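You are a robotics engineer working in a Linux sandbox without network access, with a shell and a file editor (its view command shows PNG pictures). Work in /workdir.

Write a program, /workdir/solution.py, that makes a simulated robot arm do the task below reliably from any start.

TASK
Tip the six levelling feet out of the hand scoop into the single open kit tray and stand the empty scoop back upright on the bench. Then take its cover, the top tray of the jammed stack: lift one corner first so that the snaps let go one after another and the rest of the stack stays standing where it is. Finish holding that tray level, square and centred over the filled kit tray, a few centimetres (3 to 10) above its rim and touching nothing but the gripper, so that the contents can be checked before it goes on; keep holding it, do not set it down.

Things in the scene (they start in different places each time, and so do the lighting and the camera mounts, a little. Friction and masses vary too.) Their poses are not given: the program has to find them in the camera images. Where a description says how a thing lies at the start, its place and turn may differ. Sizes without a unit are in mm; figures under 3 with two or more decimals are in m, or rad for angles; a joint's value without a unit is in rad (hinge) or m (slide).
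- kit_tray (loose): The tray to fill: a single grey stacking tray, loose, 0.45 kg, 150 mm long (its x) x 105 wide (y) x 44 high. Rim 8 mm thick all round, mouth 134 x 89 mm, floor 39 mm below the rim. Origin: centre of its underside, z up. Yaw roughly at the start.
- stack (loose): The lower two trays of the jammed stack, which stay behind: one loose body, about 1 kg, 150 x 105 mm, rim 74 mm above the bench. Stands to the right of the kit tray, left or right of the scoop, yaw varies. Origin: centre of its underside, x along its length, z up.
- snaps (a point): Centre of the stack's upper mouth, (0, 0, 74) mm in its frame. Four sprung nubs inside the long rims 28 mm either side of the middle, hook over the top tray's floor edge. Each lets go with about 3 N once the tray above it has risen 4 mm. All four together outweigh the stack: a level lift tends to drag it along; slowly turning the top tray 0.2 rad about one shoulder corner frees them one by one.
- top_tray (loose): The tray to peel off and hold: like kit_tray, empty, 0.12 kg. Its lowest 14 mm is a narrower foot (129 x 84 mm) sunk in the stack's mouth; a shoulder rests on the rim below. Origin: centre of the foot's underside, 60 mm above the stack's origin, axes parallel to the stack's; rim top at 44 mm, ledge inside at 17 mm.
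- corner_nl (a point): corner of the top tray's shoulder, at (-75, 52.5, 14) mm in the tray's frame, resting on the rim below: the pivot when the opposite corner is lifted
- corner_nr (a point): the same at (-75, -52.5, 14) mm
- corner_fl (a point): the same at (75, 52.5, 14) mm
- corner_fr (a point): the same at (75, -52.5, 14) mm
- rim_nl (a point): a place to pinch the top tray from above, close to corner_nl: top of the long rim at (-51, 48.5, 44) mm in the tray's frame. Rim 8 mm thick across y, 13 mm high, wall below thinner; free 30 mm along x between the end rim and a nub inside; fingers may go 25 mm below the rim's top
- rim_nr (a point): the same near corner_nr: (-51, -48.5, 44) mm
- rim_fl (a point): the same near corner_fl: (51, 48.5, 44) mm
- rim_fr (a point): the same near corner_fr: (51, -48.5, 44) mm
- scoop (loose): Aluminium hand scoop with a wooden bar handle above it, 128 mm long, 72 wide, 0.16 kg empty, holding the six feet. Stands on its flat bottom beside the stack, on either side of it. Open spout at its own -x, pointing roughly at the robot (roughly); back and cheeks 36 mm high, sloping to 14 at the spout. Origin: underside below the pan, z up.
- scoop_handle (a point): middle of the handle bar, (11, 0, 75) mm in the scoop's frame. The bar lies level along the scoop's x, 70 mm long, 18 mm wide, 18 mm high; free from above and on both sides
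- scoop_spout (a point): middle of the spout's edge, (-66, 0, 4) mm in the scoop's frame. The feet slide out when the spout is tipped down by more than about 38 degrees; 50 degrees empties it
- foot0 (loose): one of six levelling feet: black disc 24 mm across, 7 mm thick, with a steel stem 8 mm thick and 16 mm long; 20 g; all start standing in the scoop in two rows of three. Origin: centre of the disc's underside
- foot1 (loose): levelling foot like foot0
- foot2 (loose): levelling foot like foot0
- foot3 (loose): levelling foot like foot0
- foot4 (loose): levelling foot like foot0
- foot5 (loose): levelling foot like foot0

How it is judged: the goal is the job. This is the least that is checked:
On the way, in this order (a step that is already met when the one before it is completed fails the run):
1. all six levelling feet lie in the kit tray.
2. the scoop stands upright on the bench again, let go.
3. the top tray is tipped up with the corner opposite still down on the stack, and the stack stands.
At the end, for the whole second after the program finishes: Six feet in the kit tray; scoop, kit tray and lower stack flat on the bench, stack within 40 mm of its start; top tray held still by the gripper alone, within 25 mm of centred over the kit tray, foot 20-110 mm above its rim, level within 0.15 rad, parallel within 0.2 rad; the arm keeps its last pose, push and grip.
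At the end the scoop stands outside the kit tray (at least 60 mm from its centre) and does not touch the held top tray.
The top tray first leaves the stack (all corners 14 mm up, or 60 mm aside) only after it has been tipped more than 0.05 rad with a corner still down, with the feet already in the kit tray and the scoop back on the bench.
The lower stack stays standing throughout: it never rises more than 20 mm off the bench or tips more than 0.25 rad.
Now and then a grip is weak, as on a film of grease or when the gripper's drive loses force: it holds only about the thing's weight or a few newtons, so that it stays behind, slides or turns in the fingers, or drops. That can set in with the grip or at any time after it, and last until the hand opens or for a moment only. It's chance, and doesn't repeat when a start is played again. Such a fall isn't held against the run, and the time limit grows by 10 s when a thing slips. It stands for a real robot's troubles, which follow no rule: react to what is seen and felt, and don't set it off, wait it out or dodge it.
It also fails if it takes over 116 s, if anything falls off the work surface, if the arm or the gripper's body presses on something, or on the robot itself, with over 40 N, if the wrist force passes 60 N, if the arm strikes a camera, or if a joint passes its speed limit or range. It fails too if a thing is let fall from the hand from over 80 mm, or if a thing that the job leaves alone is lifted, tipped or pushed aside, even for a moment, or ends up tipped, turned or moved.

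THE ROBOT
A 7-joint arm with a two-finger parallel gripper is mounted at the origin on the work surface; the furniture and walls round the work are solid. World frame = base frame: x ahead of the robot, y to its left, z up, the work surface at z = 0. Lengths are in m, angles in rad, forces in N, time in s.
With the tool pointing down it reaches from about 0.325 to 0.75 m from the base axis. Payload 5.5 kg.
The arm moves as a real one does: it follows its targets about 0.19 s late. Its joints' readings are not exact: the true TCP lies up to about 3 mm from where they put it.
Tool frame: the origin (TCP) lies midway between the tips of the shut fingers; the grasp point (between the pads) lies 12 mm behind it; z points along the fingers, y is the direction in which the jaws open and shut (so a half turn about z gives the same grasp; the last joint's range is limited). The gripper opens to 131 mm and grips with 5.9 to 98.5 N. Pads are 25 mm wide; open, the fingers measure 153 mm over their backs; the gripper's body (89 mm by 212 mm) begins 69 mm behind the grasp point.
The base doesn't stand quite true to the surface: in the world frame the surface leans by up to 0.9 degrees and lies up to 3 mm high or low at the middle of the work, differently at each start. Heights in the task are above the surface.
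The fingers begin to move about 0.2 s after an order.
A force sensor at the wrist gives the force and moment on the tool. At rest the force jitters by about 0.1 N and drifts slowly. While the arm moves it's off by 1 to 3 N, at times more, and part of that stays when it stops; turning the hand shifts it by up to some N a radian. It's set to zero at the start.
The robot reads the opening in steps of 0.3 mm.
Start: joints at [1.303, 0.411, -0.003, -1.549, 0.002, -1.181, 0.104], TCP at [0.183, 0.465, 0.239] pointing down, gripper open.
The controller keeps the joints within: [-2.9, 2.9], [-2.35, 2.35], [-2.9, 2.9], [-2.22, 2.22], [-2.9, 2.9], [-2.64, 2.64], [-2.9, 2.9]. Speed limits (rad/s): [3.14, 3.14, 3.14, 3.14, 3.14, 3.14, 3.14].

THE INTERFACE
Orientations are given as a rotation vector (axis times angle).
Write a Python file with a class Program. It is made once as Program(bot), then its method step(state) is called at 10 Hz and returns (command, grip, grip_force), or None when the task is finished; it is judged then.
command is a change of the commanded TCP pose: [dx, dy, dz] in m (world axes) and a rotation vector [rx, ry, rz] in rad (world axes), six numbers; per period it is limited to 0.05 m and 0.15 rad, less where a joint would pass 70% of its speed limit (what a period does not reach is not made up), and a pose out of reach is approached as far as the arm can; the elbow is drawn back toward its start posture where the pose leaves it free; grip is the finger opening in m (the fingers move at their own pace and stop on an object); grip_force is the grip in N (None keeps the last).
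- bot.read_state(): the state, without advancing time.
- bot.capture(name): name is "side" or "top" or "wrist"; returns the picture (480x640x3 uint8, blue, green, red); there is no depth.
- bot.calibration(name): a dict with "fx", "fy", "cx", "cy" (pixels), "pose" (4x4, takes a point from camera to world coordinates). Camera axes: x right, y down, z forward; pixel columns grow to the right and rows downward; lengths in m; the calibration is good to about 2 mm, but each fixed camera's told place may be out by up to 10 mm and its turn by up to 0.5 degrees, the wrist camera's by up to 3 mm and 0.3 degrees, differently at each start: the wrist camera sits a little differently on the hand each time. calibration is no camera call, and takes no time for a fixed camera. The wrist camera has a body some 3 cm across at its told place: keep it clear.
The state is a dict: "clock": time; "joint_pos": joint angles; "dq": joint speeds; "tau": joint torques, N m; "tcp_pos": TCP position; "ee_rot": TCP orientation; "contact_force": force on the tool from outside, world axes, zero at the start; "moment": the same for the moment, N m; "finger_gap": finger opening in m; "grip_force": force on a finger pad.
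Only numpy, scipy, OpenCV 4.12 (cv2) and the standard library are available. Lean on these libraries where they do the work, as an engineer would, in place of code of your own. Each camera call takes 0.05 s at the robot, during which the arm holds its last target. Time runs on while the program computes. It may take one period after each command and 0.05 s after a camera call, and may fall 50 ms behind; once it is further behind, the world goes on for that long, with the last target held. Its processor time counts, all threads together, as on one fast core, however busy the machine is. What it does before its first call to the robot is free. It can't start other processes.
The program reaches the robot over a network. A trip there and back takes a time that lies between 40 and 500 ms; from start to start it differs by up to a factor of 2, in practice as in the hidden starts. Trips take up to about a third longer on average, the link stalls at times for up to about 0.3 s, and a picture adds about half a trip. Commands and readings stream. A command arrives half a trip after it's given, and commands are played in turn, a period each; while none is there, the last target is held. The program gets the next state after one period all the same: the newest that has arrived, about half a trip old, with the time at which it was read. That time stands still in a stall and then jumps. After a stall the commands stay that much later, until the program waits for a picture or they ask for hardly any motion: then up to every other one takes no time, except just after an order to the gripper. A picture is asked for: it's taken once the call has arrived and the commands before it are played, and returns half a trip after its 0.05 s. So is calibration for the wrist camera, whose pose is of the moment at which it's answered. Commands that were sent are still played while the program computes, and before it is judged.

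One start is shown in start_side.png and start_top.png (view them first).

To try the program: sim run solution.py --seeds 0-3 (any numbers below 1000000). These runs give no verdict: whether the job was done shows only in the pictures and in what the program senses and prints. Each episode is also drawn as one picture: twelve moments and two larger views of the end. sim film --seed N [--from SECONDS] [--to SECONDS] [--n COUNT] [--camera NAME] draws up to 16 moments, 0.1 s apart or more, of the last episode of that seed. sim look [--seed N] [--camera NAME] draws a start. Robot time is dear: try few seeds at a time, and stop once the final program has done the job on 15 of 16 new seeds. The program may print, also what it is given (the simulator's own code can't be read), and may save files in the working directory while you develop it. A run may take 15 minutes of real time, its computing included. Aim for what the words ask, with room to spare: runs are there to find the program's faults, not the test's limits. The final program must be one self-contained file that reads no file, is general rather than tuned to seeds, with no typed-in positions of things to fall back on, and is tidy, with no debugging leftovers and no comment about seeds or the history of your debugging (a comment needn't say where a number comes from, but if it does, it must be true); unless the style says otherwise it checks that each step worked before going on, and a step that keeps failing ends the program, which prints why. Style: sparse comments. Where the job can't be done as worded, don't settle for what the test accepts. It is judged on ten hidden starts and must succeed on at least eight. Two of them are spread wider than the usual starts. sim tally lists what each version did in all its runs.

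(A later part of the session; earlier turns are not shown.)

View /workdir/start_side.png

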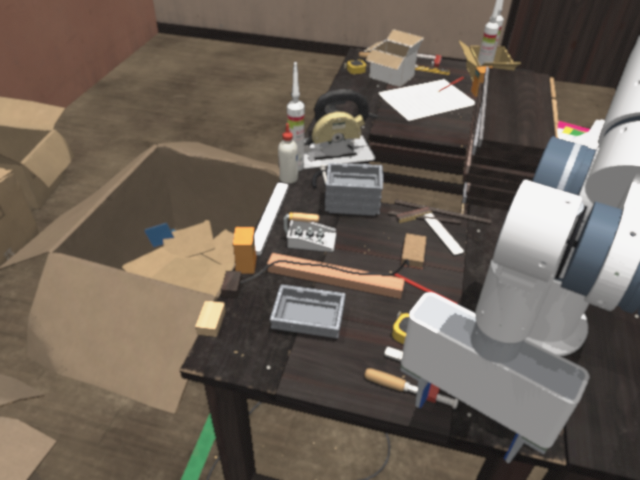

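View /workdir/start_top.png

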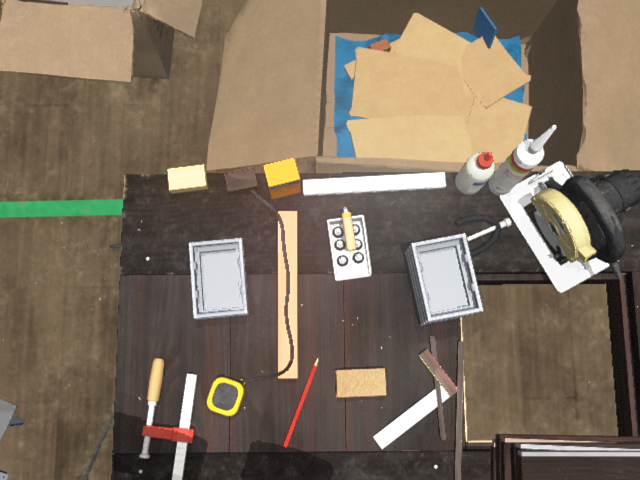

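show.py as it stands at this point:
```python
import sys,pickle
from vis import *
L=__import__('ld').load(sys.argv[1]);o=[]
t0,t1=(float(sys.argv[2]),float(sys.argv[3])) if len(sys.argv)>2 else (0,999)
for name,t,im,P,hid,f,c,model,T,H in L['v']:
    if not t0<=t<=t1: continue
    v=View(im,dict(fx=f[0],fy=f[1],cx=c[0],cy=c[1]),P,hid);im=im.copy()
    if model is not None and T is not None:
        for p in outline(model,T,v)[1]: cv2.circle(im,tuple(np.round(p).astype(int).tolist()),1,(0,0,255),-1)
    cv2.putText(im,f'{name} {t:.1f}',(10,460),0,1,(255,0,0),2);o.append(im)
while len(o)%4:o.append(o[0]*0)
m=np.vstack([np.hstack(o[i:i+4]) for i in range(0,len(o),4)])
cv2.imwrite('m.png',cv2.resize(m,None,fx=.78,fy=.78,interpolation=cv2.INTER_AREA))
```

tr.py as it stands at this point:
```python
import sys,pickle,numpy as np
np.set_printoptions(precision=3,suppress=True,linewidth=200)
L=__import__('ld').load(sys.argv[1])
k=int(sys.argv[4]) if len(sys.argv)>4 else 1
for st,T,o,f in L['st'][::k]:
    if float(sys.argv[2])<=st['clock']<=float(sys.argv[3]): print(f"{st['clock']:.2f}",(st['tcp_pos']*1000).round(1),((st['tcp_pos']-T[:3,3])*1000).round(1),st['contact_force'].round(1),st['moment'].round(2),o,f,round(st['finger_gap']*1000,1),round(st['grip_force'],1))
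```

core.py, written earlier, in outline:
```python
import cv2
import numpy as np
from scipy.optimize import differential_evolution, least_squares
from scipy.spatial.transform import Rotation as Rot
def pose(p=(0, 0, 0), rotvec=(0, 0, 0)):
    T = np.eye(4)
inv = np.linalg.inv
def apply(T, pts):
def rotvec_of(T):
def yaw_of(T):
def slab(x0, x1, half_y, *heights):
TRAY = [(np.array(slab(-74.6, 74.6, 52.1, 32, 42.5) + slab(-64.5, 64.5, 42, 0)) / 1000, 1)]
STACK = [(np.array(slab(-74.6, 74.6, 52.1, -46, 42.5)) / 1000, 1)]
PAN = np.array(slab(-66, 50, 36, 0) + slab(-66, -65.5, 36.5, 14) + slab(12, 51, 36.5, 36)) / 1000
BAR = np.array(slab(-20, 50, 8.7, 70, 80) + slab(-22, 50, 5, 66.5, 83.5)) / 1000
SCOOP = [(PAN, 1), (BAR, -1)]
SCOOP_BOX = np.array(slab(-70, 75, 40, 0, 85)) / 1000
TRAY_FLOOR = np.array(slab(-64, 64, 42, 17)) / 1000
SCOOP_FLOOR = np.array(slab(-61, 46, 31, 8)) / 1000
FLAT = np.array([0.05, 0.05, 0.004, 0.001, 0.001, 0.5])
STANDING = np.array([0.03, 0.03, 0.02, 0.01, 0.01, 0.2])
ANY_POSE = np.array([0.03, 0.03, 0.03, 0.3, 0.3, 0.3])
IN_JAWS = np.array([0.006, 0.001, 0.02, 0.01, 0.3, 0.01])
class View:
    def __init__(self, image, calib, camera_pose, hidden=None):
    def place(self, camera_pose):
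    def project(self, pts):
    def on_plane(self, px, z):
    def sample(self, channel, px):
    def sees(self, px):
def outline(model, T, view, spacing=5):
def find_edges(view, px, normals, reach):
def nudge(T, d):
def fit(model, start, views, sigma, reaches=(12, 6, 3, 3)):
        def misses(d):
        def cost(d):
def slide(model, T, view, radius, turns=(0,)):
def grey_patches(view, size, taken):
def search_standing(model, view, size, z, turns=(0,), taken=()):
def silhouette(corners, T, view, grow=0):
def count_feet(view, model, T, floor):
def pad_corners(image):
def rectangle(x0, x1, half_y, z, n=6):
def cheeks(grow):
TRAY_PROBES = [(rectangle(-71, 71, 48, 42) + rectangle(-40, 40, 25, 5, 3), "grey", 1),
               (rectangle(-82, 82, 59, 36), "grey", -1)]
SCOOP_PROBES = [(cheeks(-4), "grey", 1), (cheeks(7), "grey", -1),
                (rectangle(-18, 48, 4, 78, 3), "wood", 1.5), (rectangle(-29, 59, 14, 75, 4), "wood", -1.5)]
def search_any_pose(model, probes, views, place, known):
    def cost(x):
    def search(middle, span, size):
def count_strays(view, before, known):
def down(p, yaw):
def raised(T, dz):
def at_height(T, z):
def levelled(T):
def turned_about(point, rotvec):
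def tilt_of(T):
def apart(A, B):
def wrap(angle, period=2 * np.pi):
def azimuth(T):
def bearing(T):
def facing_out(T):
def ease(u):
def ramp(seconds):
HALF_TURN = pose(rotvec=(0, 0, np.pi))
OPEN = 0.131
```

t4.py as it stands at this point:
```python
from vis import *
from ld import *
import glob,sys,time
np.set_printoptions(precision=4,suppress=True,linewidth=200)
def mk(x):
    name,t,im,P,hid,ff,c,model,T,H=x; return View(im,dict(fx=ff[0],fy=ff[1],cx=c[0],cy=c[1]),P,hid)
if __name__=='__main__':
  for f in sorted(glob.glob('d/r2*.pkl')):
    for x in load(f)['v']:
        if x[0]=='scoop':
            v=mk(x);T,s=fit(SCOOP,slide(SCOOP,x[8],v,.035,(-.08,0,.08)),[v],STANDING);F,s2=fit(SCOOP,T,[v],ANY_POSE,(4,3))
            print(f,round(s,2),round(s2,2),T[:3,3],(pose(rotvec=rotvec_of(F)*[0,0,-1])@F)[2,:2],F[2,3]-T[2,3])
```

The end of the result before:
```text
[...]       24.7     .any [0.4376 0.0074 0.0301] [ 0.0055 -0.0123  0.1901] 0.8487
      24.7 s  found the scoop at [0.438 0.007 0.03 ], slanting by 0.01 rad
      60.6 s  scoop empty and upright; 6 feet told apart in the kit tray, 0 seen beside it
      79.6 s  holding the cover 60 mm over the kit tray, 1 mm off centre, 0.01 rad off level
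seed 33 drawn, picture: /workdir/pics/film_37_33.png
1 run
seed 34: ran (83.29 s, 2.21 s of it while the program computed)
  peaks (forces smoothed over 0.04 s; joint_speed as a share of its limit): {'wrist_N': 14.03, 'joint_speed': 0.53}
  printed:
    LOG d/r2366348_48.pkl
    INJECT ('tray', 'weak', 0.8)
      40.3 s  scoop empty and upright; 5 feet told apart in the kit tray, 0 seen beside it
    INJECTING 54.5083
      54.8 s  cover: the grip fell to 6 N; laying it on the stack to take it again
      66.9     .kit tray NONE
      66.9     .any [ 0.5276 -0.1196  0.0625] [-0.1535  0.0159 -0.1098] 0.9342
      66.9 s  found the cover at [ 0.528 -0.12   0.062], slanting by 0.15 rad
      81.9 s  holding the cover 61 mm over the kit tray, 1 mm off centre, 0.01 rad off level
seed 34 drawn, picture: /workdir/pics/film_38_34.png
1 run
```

```bash
cd /workdir; python3 show.py d/r2366364_34.pkl 37 60; cp m.png m1.png; python3 show.py d/r2366362_36.pkl 43 96; python3 -c "
import cv2,numpy as np
cv2.imwrite('m.png',np.vstack([cv2.imread('m1.png'),cv2.imread('m.png')]))"; python3 tr.py d/r2366364_34.pkl 43 47.2; sim film --seed 32 --from 43 --to 48 --n 12 --camera wrist
```

View /workdir/m.png

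```text
43.03 [501.3 -61.   86.1] [ 0.2 -0.8 -1.1] [-2.8  3.2  7.6] [0.5  0.39 0.05] 0 60.0 7.6 60.0
43.13 [501.3 -61.   86. ] [ 0.2 -0.7 -1.7] [-3.9  3.4 11.2] [0.48 0.63 0.05] 0 60.0 7.6 60.0
43.24 [501.2 -61.   86. ] [ 0.1 -0.7 -2.4] [ 0.   3.5 10. ] [ 0.42 -0.28  0.04] 0 60.0 7.6 60.0
43.33 [501.1 -61.   86.1] [-0.1 -0.7 -3.2] [1.6 2.1 5.6] [ 0.11 -0.66  0.07] 0 60.0 7.6 60.0
43.43 [499.9 -61.1  86.1] [-1.4 -0.7 -4.1] [0.2 1.7 0.9] [-0.03 -0.57  0.13] 0 60.0 7.6 60.0
43.52 [499.9 -61.1  86.8] [-1.4 -0.6 -4.3] [-0.3  2.2  1. ] [ 0.1  -0.44  0.11] 0 60.0 7.6 60.0
43.61 [500.1 -61.   87.6] [-1.3 -0.4 -4.6] [-1.3  2.3  0.2] [ 0.22 -0.31  0.04] 0 60.0 7.6 60.0
43.73 [500.2 -61.1  88.7] [-1.3 -0.5 -4.7] [-1.4  1.7 -2.3] [ 0.12 -0.28  0.06] 0 60.0 7.6 60.0
43.83 [500.5 -61.3  89.6] [-1.1 -0.6 -4.9] [-0.9  1.6 -3.8] [ 0.08 -0.26  0.07] 0 60.0 7.6 60.0
43.93 [500.9 -61.4  90.5] [-0.9 -0.6 -5.3] [-1.1  1.5 -4.7] [ 0.05 -0.24  0.06] 0 60.0 7.6 60.0
44.04 [500.9 -61.4  91.5] [-1.  -0.5 -5.6] [-1.5  1.6 -3.6] [ 0.09 -0.14  0.03] 0 60.0 7.6 60.0
44.11 [500.6 -61.3  92.2] [-1.3 -0.3 -6.2] [-2.6  2.  -2.9] [ 0.22  0.2  -0.02] 0 60.0 7.6 60.0
44.24 [500.9 -61.4  93.7] [-1.2 -0.3 -6. ] [-3.3  2.5 -1.7] [ 0.23  0.34 -0.04] 0 60.0 7.6 60.0
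44.32 [501.2 -61.6  94.7] [-1.1 -0.3 -6.4] [-3.3  2.3 -1.8] [ 0.21  0.35 -0.04] 0 60.0 7.6 60.0
44.42 [501.5 -61.8  95.9] [-1.  -0.3 -6.5] [-3.3  1.9 -1.4] [ 0.2   0.36 -0.05] 0 60.0 7.6 60.0
44.51 [501.8 -61.9  97.2] [-0.8 -0.3 -6.7] [-3.2  2.7 -0.6] [ 0.21  0.36 -0.06] 0 60.0 7.6 60.0
44.62 [502.3 -62.   98.8] [-0.6 -0.2 -6.4] [-2.1  2.7 -0.5] [ 0.28  0.2  -0.07] 0 60.0 7.6 60.0
44.74 [502.9 -62.  100.4] [-0.1 -0.1 -6.1] [-1.2  2.2 -0.5] [ 0.36 -0.04 -0.05] 0 60.0 7.6 60.0
44.82 [503.1 -62.1 101.4] [-0.1  0.1 -6.5] [-1.2  2.6 -1.1] [ 0.39 -0.17 -0.03] 0 60.0 7.6 60.0
44.93 [503.2 -62.3 103. ] [-0.2  0.  -6.1] [-0.4  2.9  0.1] [ 0.42 -0.26 -0.01] 0 60.0 7.6 60.0
45.02 [503.2 -62.5 104.1] [-0.4 -0.  -6.2] [-0.4  2.2  0.5] [ 0.4  -0.29  0.05] 0 60.0 7.6 60.0
45.10 [503.3 -62.7 105.2] [-0.5 -0.  -6.3] [-0.5  3.1 -0.3] [ 0.4  -0.3   0.09] 0 60.0 7.6 60.0
45.23 [503.1 -62.7 106.9] [-0.9  0.1 -5.8] [-1.   3.  -0.5] [ 0.48 -0.16  0.12] 0 60.0 7.9 25.3
45.33 [502.9 -63.  107.9] [-1.3 -0.  -5.7] [-1.7  2.7  0.1] [ 0.35 -0.04  0.09] 0 60.0 7.9 9.1
45.43 [503.3 -63.4 109.4] [-0.9 -0.4 -4.3] [-1.2  2.7 -0.5] [ 0.31 -0.08  0.09] 0.032 60.0 7.9 8.9
45.52 [503.7 -63.5 110.5] [-0.5 -0.6 -3.1] [-0.8  2.3 -0.5] [ 0.27 -0.12  0.09] 0.032 60.0 7.9 8.9
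45.62 [503.9 -63.7 111.6] [-0.3 -0.7 -2.1] [-1.2  2.4 -0. ] [ 0.25 -0.14  0.09] 0.032 60.0 7.9 8.9
46.14 [504.3 -63.8 113.7] [ 0.1 -0.8  0. ] [-0.6  0.8  0.3] [-0.16 -0.19  0.01] 0.032 60.0 32.0 0.0
46.27 [504.3 -63.7 113.7] [ 0.1 -0.8  0.1] [-0.9  0.7  0.2] [-0.18 -0.18  0.01] 0.032 60.0 32.0 0.0
46.36 [504.3 -63.7 113.7] [ 0.1 -0.8  0.1] [-1.   0.9  0.1] [-0.17 -0.18  0.01] 0.032 60.0 32.0 0.0
46.39 [504.3 -63.7 113.7] [-0.5 -0.3 -4. ] [-1.   0.8  0.3] [-0.17 -0.19  0.01] 0.032 60.0 32.0 0.0
46.57 [504.4 -63.6 113.6] [ -1.8   1.1 -14.8] [-0.4  0.7  0.3] [-0.17 -0.19  0.02] 0.032 60.0 32.0 0.0
46.67 [504.3 -63.4 113.6] [ -3.7   2.8 -28.3] [-0.9  0.5 -0.2] [-0.18 -0.21  0.01] 0.032 60.0 32.0 0.0
46.77 [503.4 -63.3 114.4] [ -6.1   4.3 -38.8] [-0.9  0.9 -0.3] [-0.17 -0.19  0.01] 0.032 60.0 32.0 0.0
46.84 [503.1 -63.2 116.3] [ -7.1   4.9 -41.6] [-1.   1.6 -0.8] [-0.16 -0.18  0.  ] 0.032 60.0 32.0 0.0
46.97 [505.1 -64.8 127.1] [ -5.1   3.3 -30.9] [-0.2  0.4 -1.8] [-0.18 -0.2   0.01] 0.032 60.0 32.0 0.0
47.07 [507.7 -66.7 139.5] [ -2.5   1.4 -18.5] [-0.3 -0.   0.1] [-0.18 -0.18  0.01] 0.032 60.0 32.0 0.0
47.16 [509.7 -68.  149.1] [-0.5  0.2 -9. ] [-0.2  0.4  0.9] [-0.18 -0.19  0.01] 0.131 30.0 32.0 0.0
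picture: /workdir/pics/part_3_32.png
```

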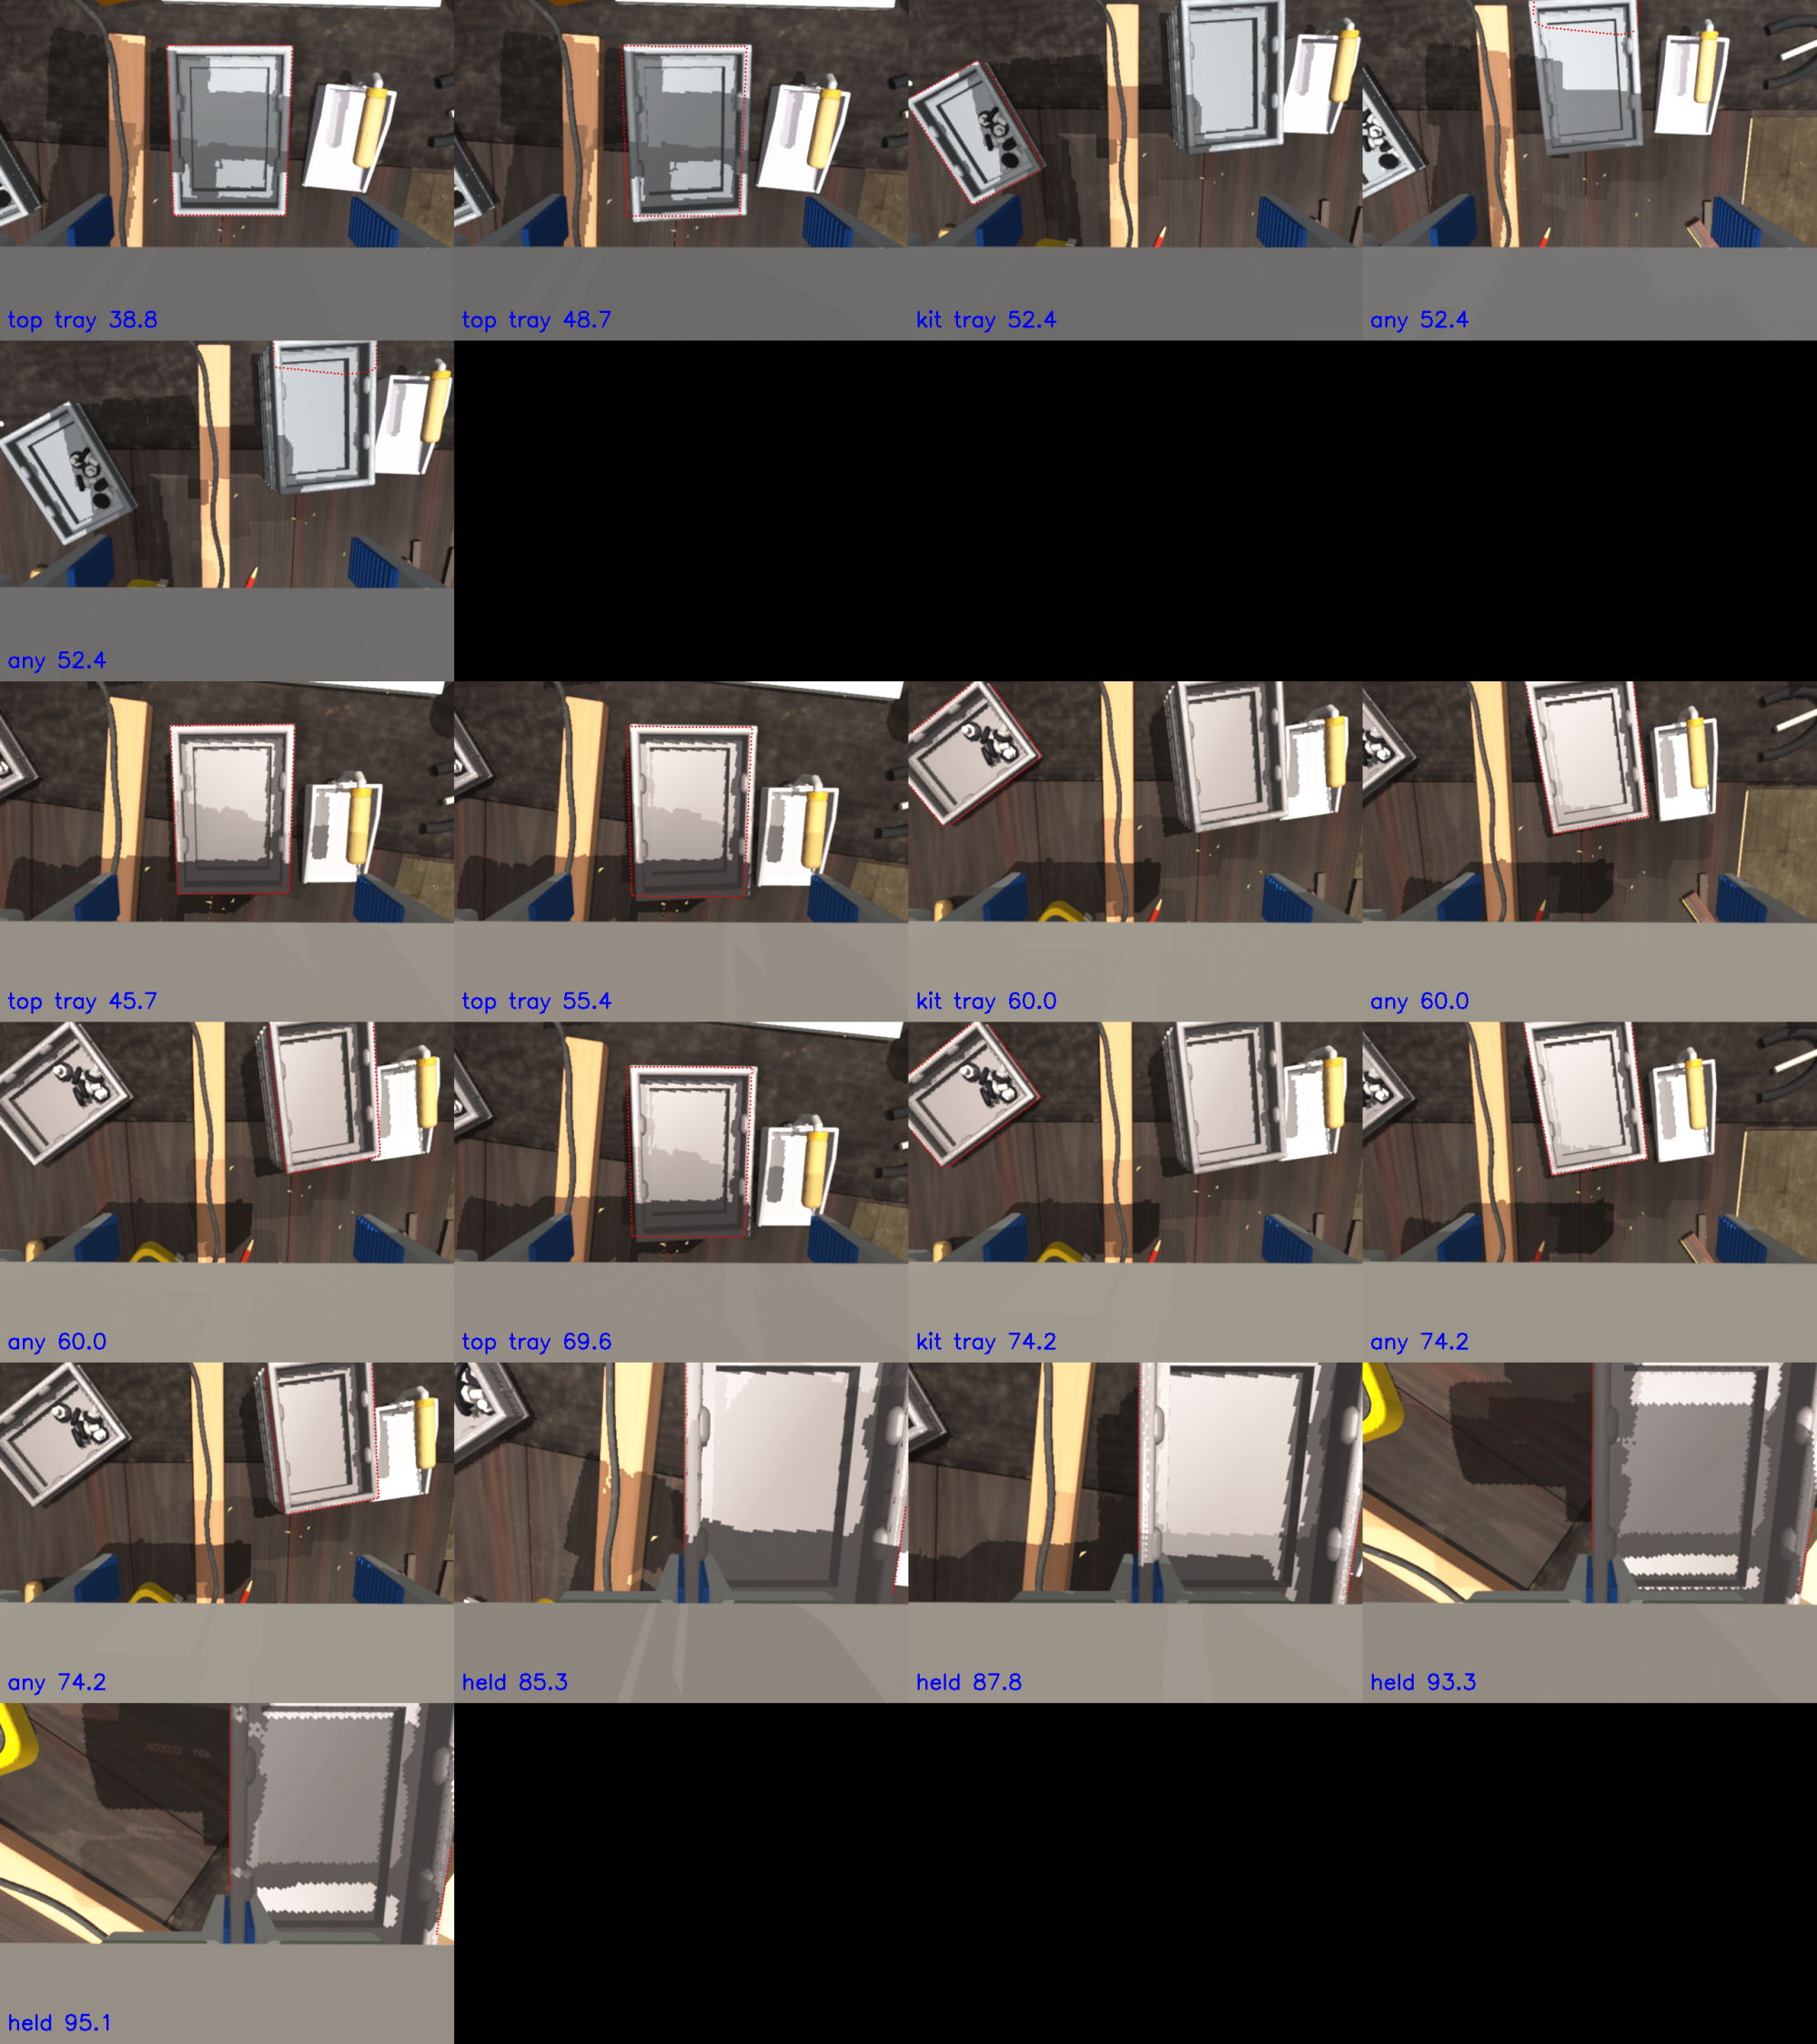

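```bash
cd /workdir; cat vis.py main.py > core.py; cat > t9.py <<'E'
from core import *
from t4 import mk,load,glob
np.set_printoptions(precision=3,suppress=True,linewidth=200)
for f in sorted(glob.glob('d/r2*.pkl')):
    V=load(f)['v'];r=[];first=None
    for x in V:
        if x[0]=='held' and len(x[7])==1:
            v=mk(x);side=np.sign(-x[8][1,3])*-1;g=Grip(TRAY,(-.0505,.0485*np.sign(x[8][1,3]),RIM-.0065),.0135,.008,.032)
            px=outline(TRAY,g.held,v)[1];T,s=fit(TRAY,g.held,[v],IN_JAWS,(8,4,3));r.append((int((abs(px[:,0]-320)>150).sum()),round(float(g.slip(T)[0]),3),round(float(s),2)))
        if x[0]=='top tray':
            v=mk(x)
            if first is None: first=x[8]
            st=slide(TRAY,first,v,.03,(-.06,0,.06))
            T,s=max((fit(TRAY,nudge(st,[0,0,z,0,0,0]),[v],ANY_POSE,(14,8,4,3,3)) for z in (0,.012)),key=lambda f:f[1])
            D=inv(first)@T
            if first is not x[8] or tilt_of(T)>.03: print('   perch',x[1],D[:3,3],rotvec_of(D),round(s,2))
    print(f,r)
E
python3 t9.py
```

```text
d/r2016283_17.pkl [(49, -0.004, 1.0), (49, -0.008, 1.0), (49, -0.013, 1.0)]
d/r2016283_20.pkl [(44, 0.01, 1.0), (44, 0.007, 1.0), (44, 0.005, 1.0)]
d/r2016283_23.pkl [(39, 0.014, 0.99), (39, 0.003, 1.0), (39, -0.003, 1.0)]
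d/r2016286_24.pkl [(46, -0.005, 1.0), (46, -0.004, 0.78), (46, -0.011, 1.0)]
d/r2025791_54.pkl [(39, 0.003, 0.65), (39, 0.007, 0.58), (39, 0.019, 0.98)]
d/r2026051_62.pkl [(34, -0.005, 1.0), (34, -0.009, 0.76), (34, -0.004, 1.0)]
d/r2067590_23.pkl [(41, 0.03, 0.99), (41, 0.001, 0.91), (41, 0.001, 1.0)]
d/r2083101_42.pkl [(44, -0.0, 1.0), (44, 0.0, 0.98), (63, -0.01, 0.54), (63, -0.003, 1.0)]
d/r2097843_61.pkl []
   perch 63.3583 [-0.001 -0.001  0.007] [-0.116 -0.007  0.007] 1.0
d/r2105160_83.pkl [(55, -0.003, 0.97), (55, -0.008, 0.98), (55, 0.032, 0.55), (55, 0.108, 0.57), (63, 0.007, 1.0), (63, 0.003, 0.84), (63, 0.001, 0.95)]
d/r2136735_94.pkl []
d/r2136741_2.pkl [(46, -0.02, 1.0), (46, -0.019, 0.99), (46, -0.035, 0.69), (46, -0.033, 1.0)]
d/r2136774_76.pkl [(39, 0.001, 1.0), (39, 0.001, 1.0), (39, 0.003, 1.0)]
d/r2136779_79.pkl [(38, 0.01, 1.0), (38, 0.008, 0.81), (38, 0.022, 0.99)]
d/r2136811_6.pkl [(40, -0.014, 0.77), (40, -0.007, 0.63), (40, -0.039, 0.87), (40, -0.041, 1.0)]
d/r2136853_87.pkl []
d/r2172634_33.pkl [(36, 0.011, 0.75), (36, -0.001, 0.68), (36, 0.002, 0.99)]
d/r2172637_31.pkl [(38, -0.008, 1.0), (38, -0.013, 1.0), (38, -0.011, 1.0)]
d/r2172646_37.pkl [(37, 0.014, 1.0), (37, 0.014, 1.0), (37, -0.011, 1.0)]
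d/r2172665_34.pkl [(43, 0.004, 1.0), (43, 0.011, 0.96), (43, 0.016, 0.98)]
d/r2182822_73.pkl [(53, 0.012, 1.0), (53, 0.008, 0.72), (53, 0.01, 1.0)]
d/r2182833_76.pkl [(51, -0.004, 1.0), (51, -0.004, 1.0), (51, -0.012, 1.0)]
d/r2184676_89.pkl [(44, -0.0, 0.77), (44, -0.001, 0.76), (44, 0.026, 0.95)]
d/r2185523_97.pkl [(36, 0.009, 1.0), (36, 0.01, 0.94), (36, 0.009, 1.0)]
d/r2334274_52.pkl [(39, 0.004, 1.0), (39, -0.011, 1.0), (39, -0.007, 1.0)]
d/r2334276_54.pkl [(41, 0.019, 0.73), (41, 0.001, 0.73), (41, 0.011, 1.0)]
d/r2334328_46.pkl [(38, -0.009, 1.0), (38, -0.003, 0.98), (38, -0.008, 0.87)]
d/r2334379_49.pkl [(43, 0.0, 1.0), (43, 0.001, 1.0), (43, -0.018, 0.99)]
d/r2345124_98.pkl [(39, -0.004, 1.0), (39, -0.02, 1.0), (39, -0.011, 1.0)]
d/r2345836_6.pkl [(45, -0.009, 0.85), (45, -0.011, 0.83), (45, -0.007, 1.0)]
d/r2366340_42.pkl [(38, -0.009, 0.68), (38, -0.012, 0.63), (38, -0.023, 1.0)]
   perch 63.1833 [-0.001 -0.002  0.007] [-0.118  0.001  0.015] 1.0
d/r2366348_48.pkl [(44, -0.005, 1.0), (44, -0.004, 0.83), (44, 0.023, 0.96), (44, -0.016, 0.79), (61, 0.008, 1.0), (61, -0.006, 0.9), (61, 0.0, 1.0)]
   perch 55.425 [0.001 0.    0.007] [ 0.127 -0.003  0.009] 1.0
   perch 69.575 [0.    0.    0.007] [ 0.126 -0.003  0.009] 1.0
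d/r2366362_36.pkl [(30, -0.007, 0.68), (30, 0.009, 0.88), (30, 0.065, 0.92), (30, 0.039, 0.92)]
   perch 48.725 [0.001 0.    0.008] [ 0.137 -0.017  0.018] 1.0
d/r2366364_34.pkl []
```

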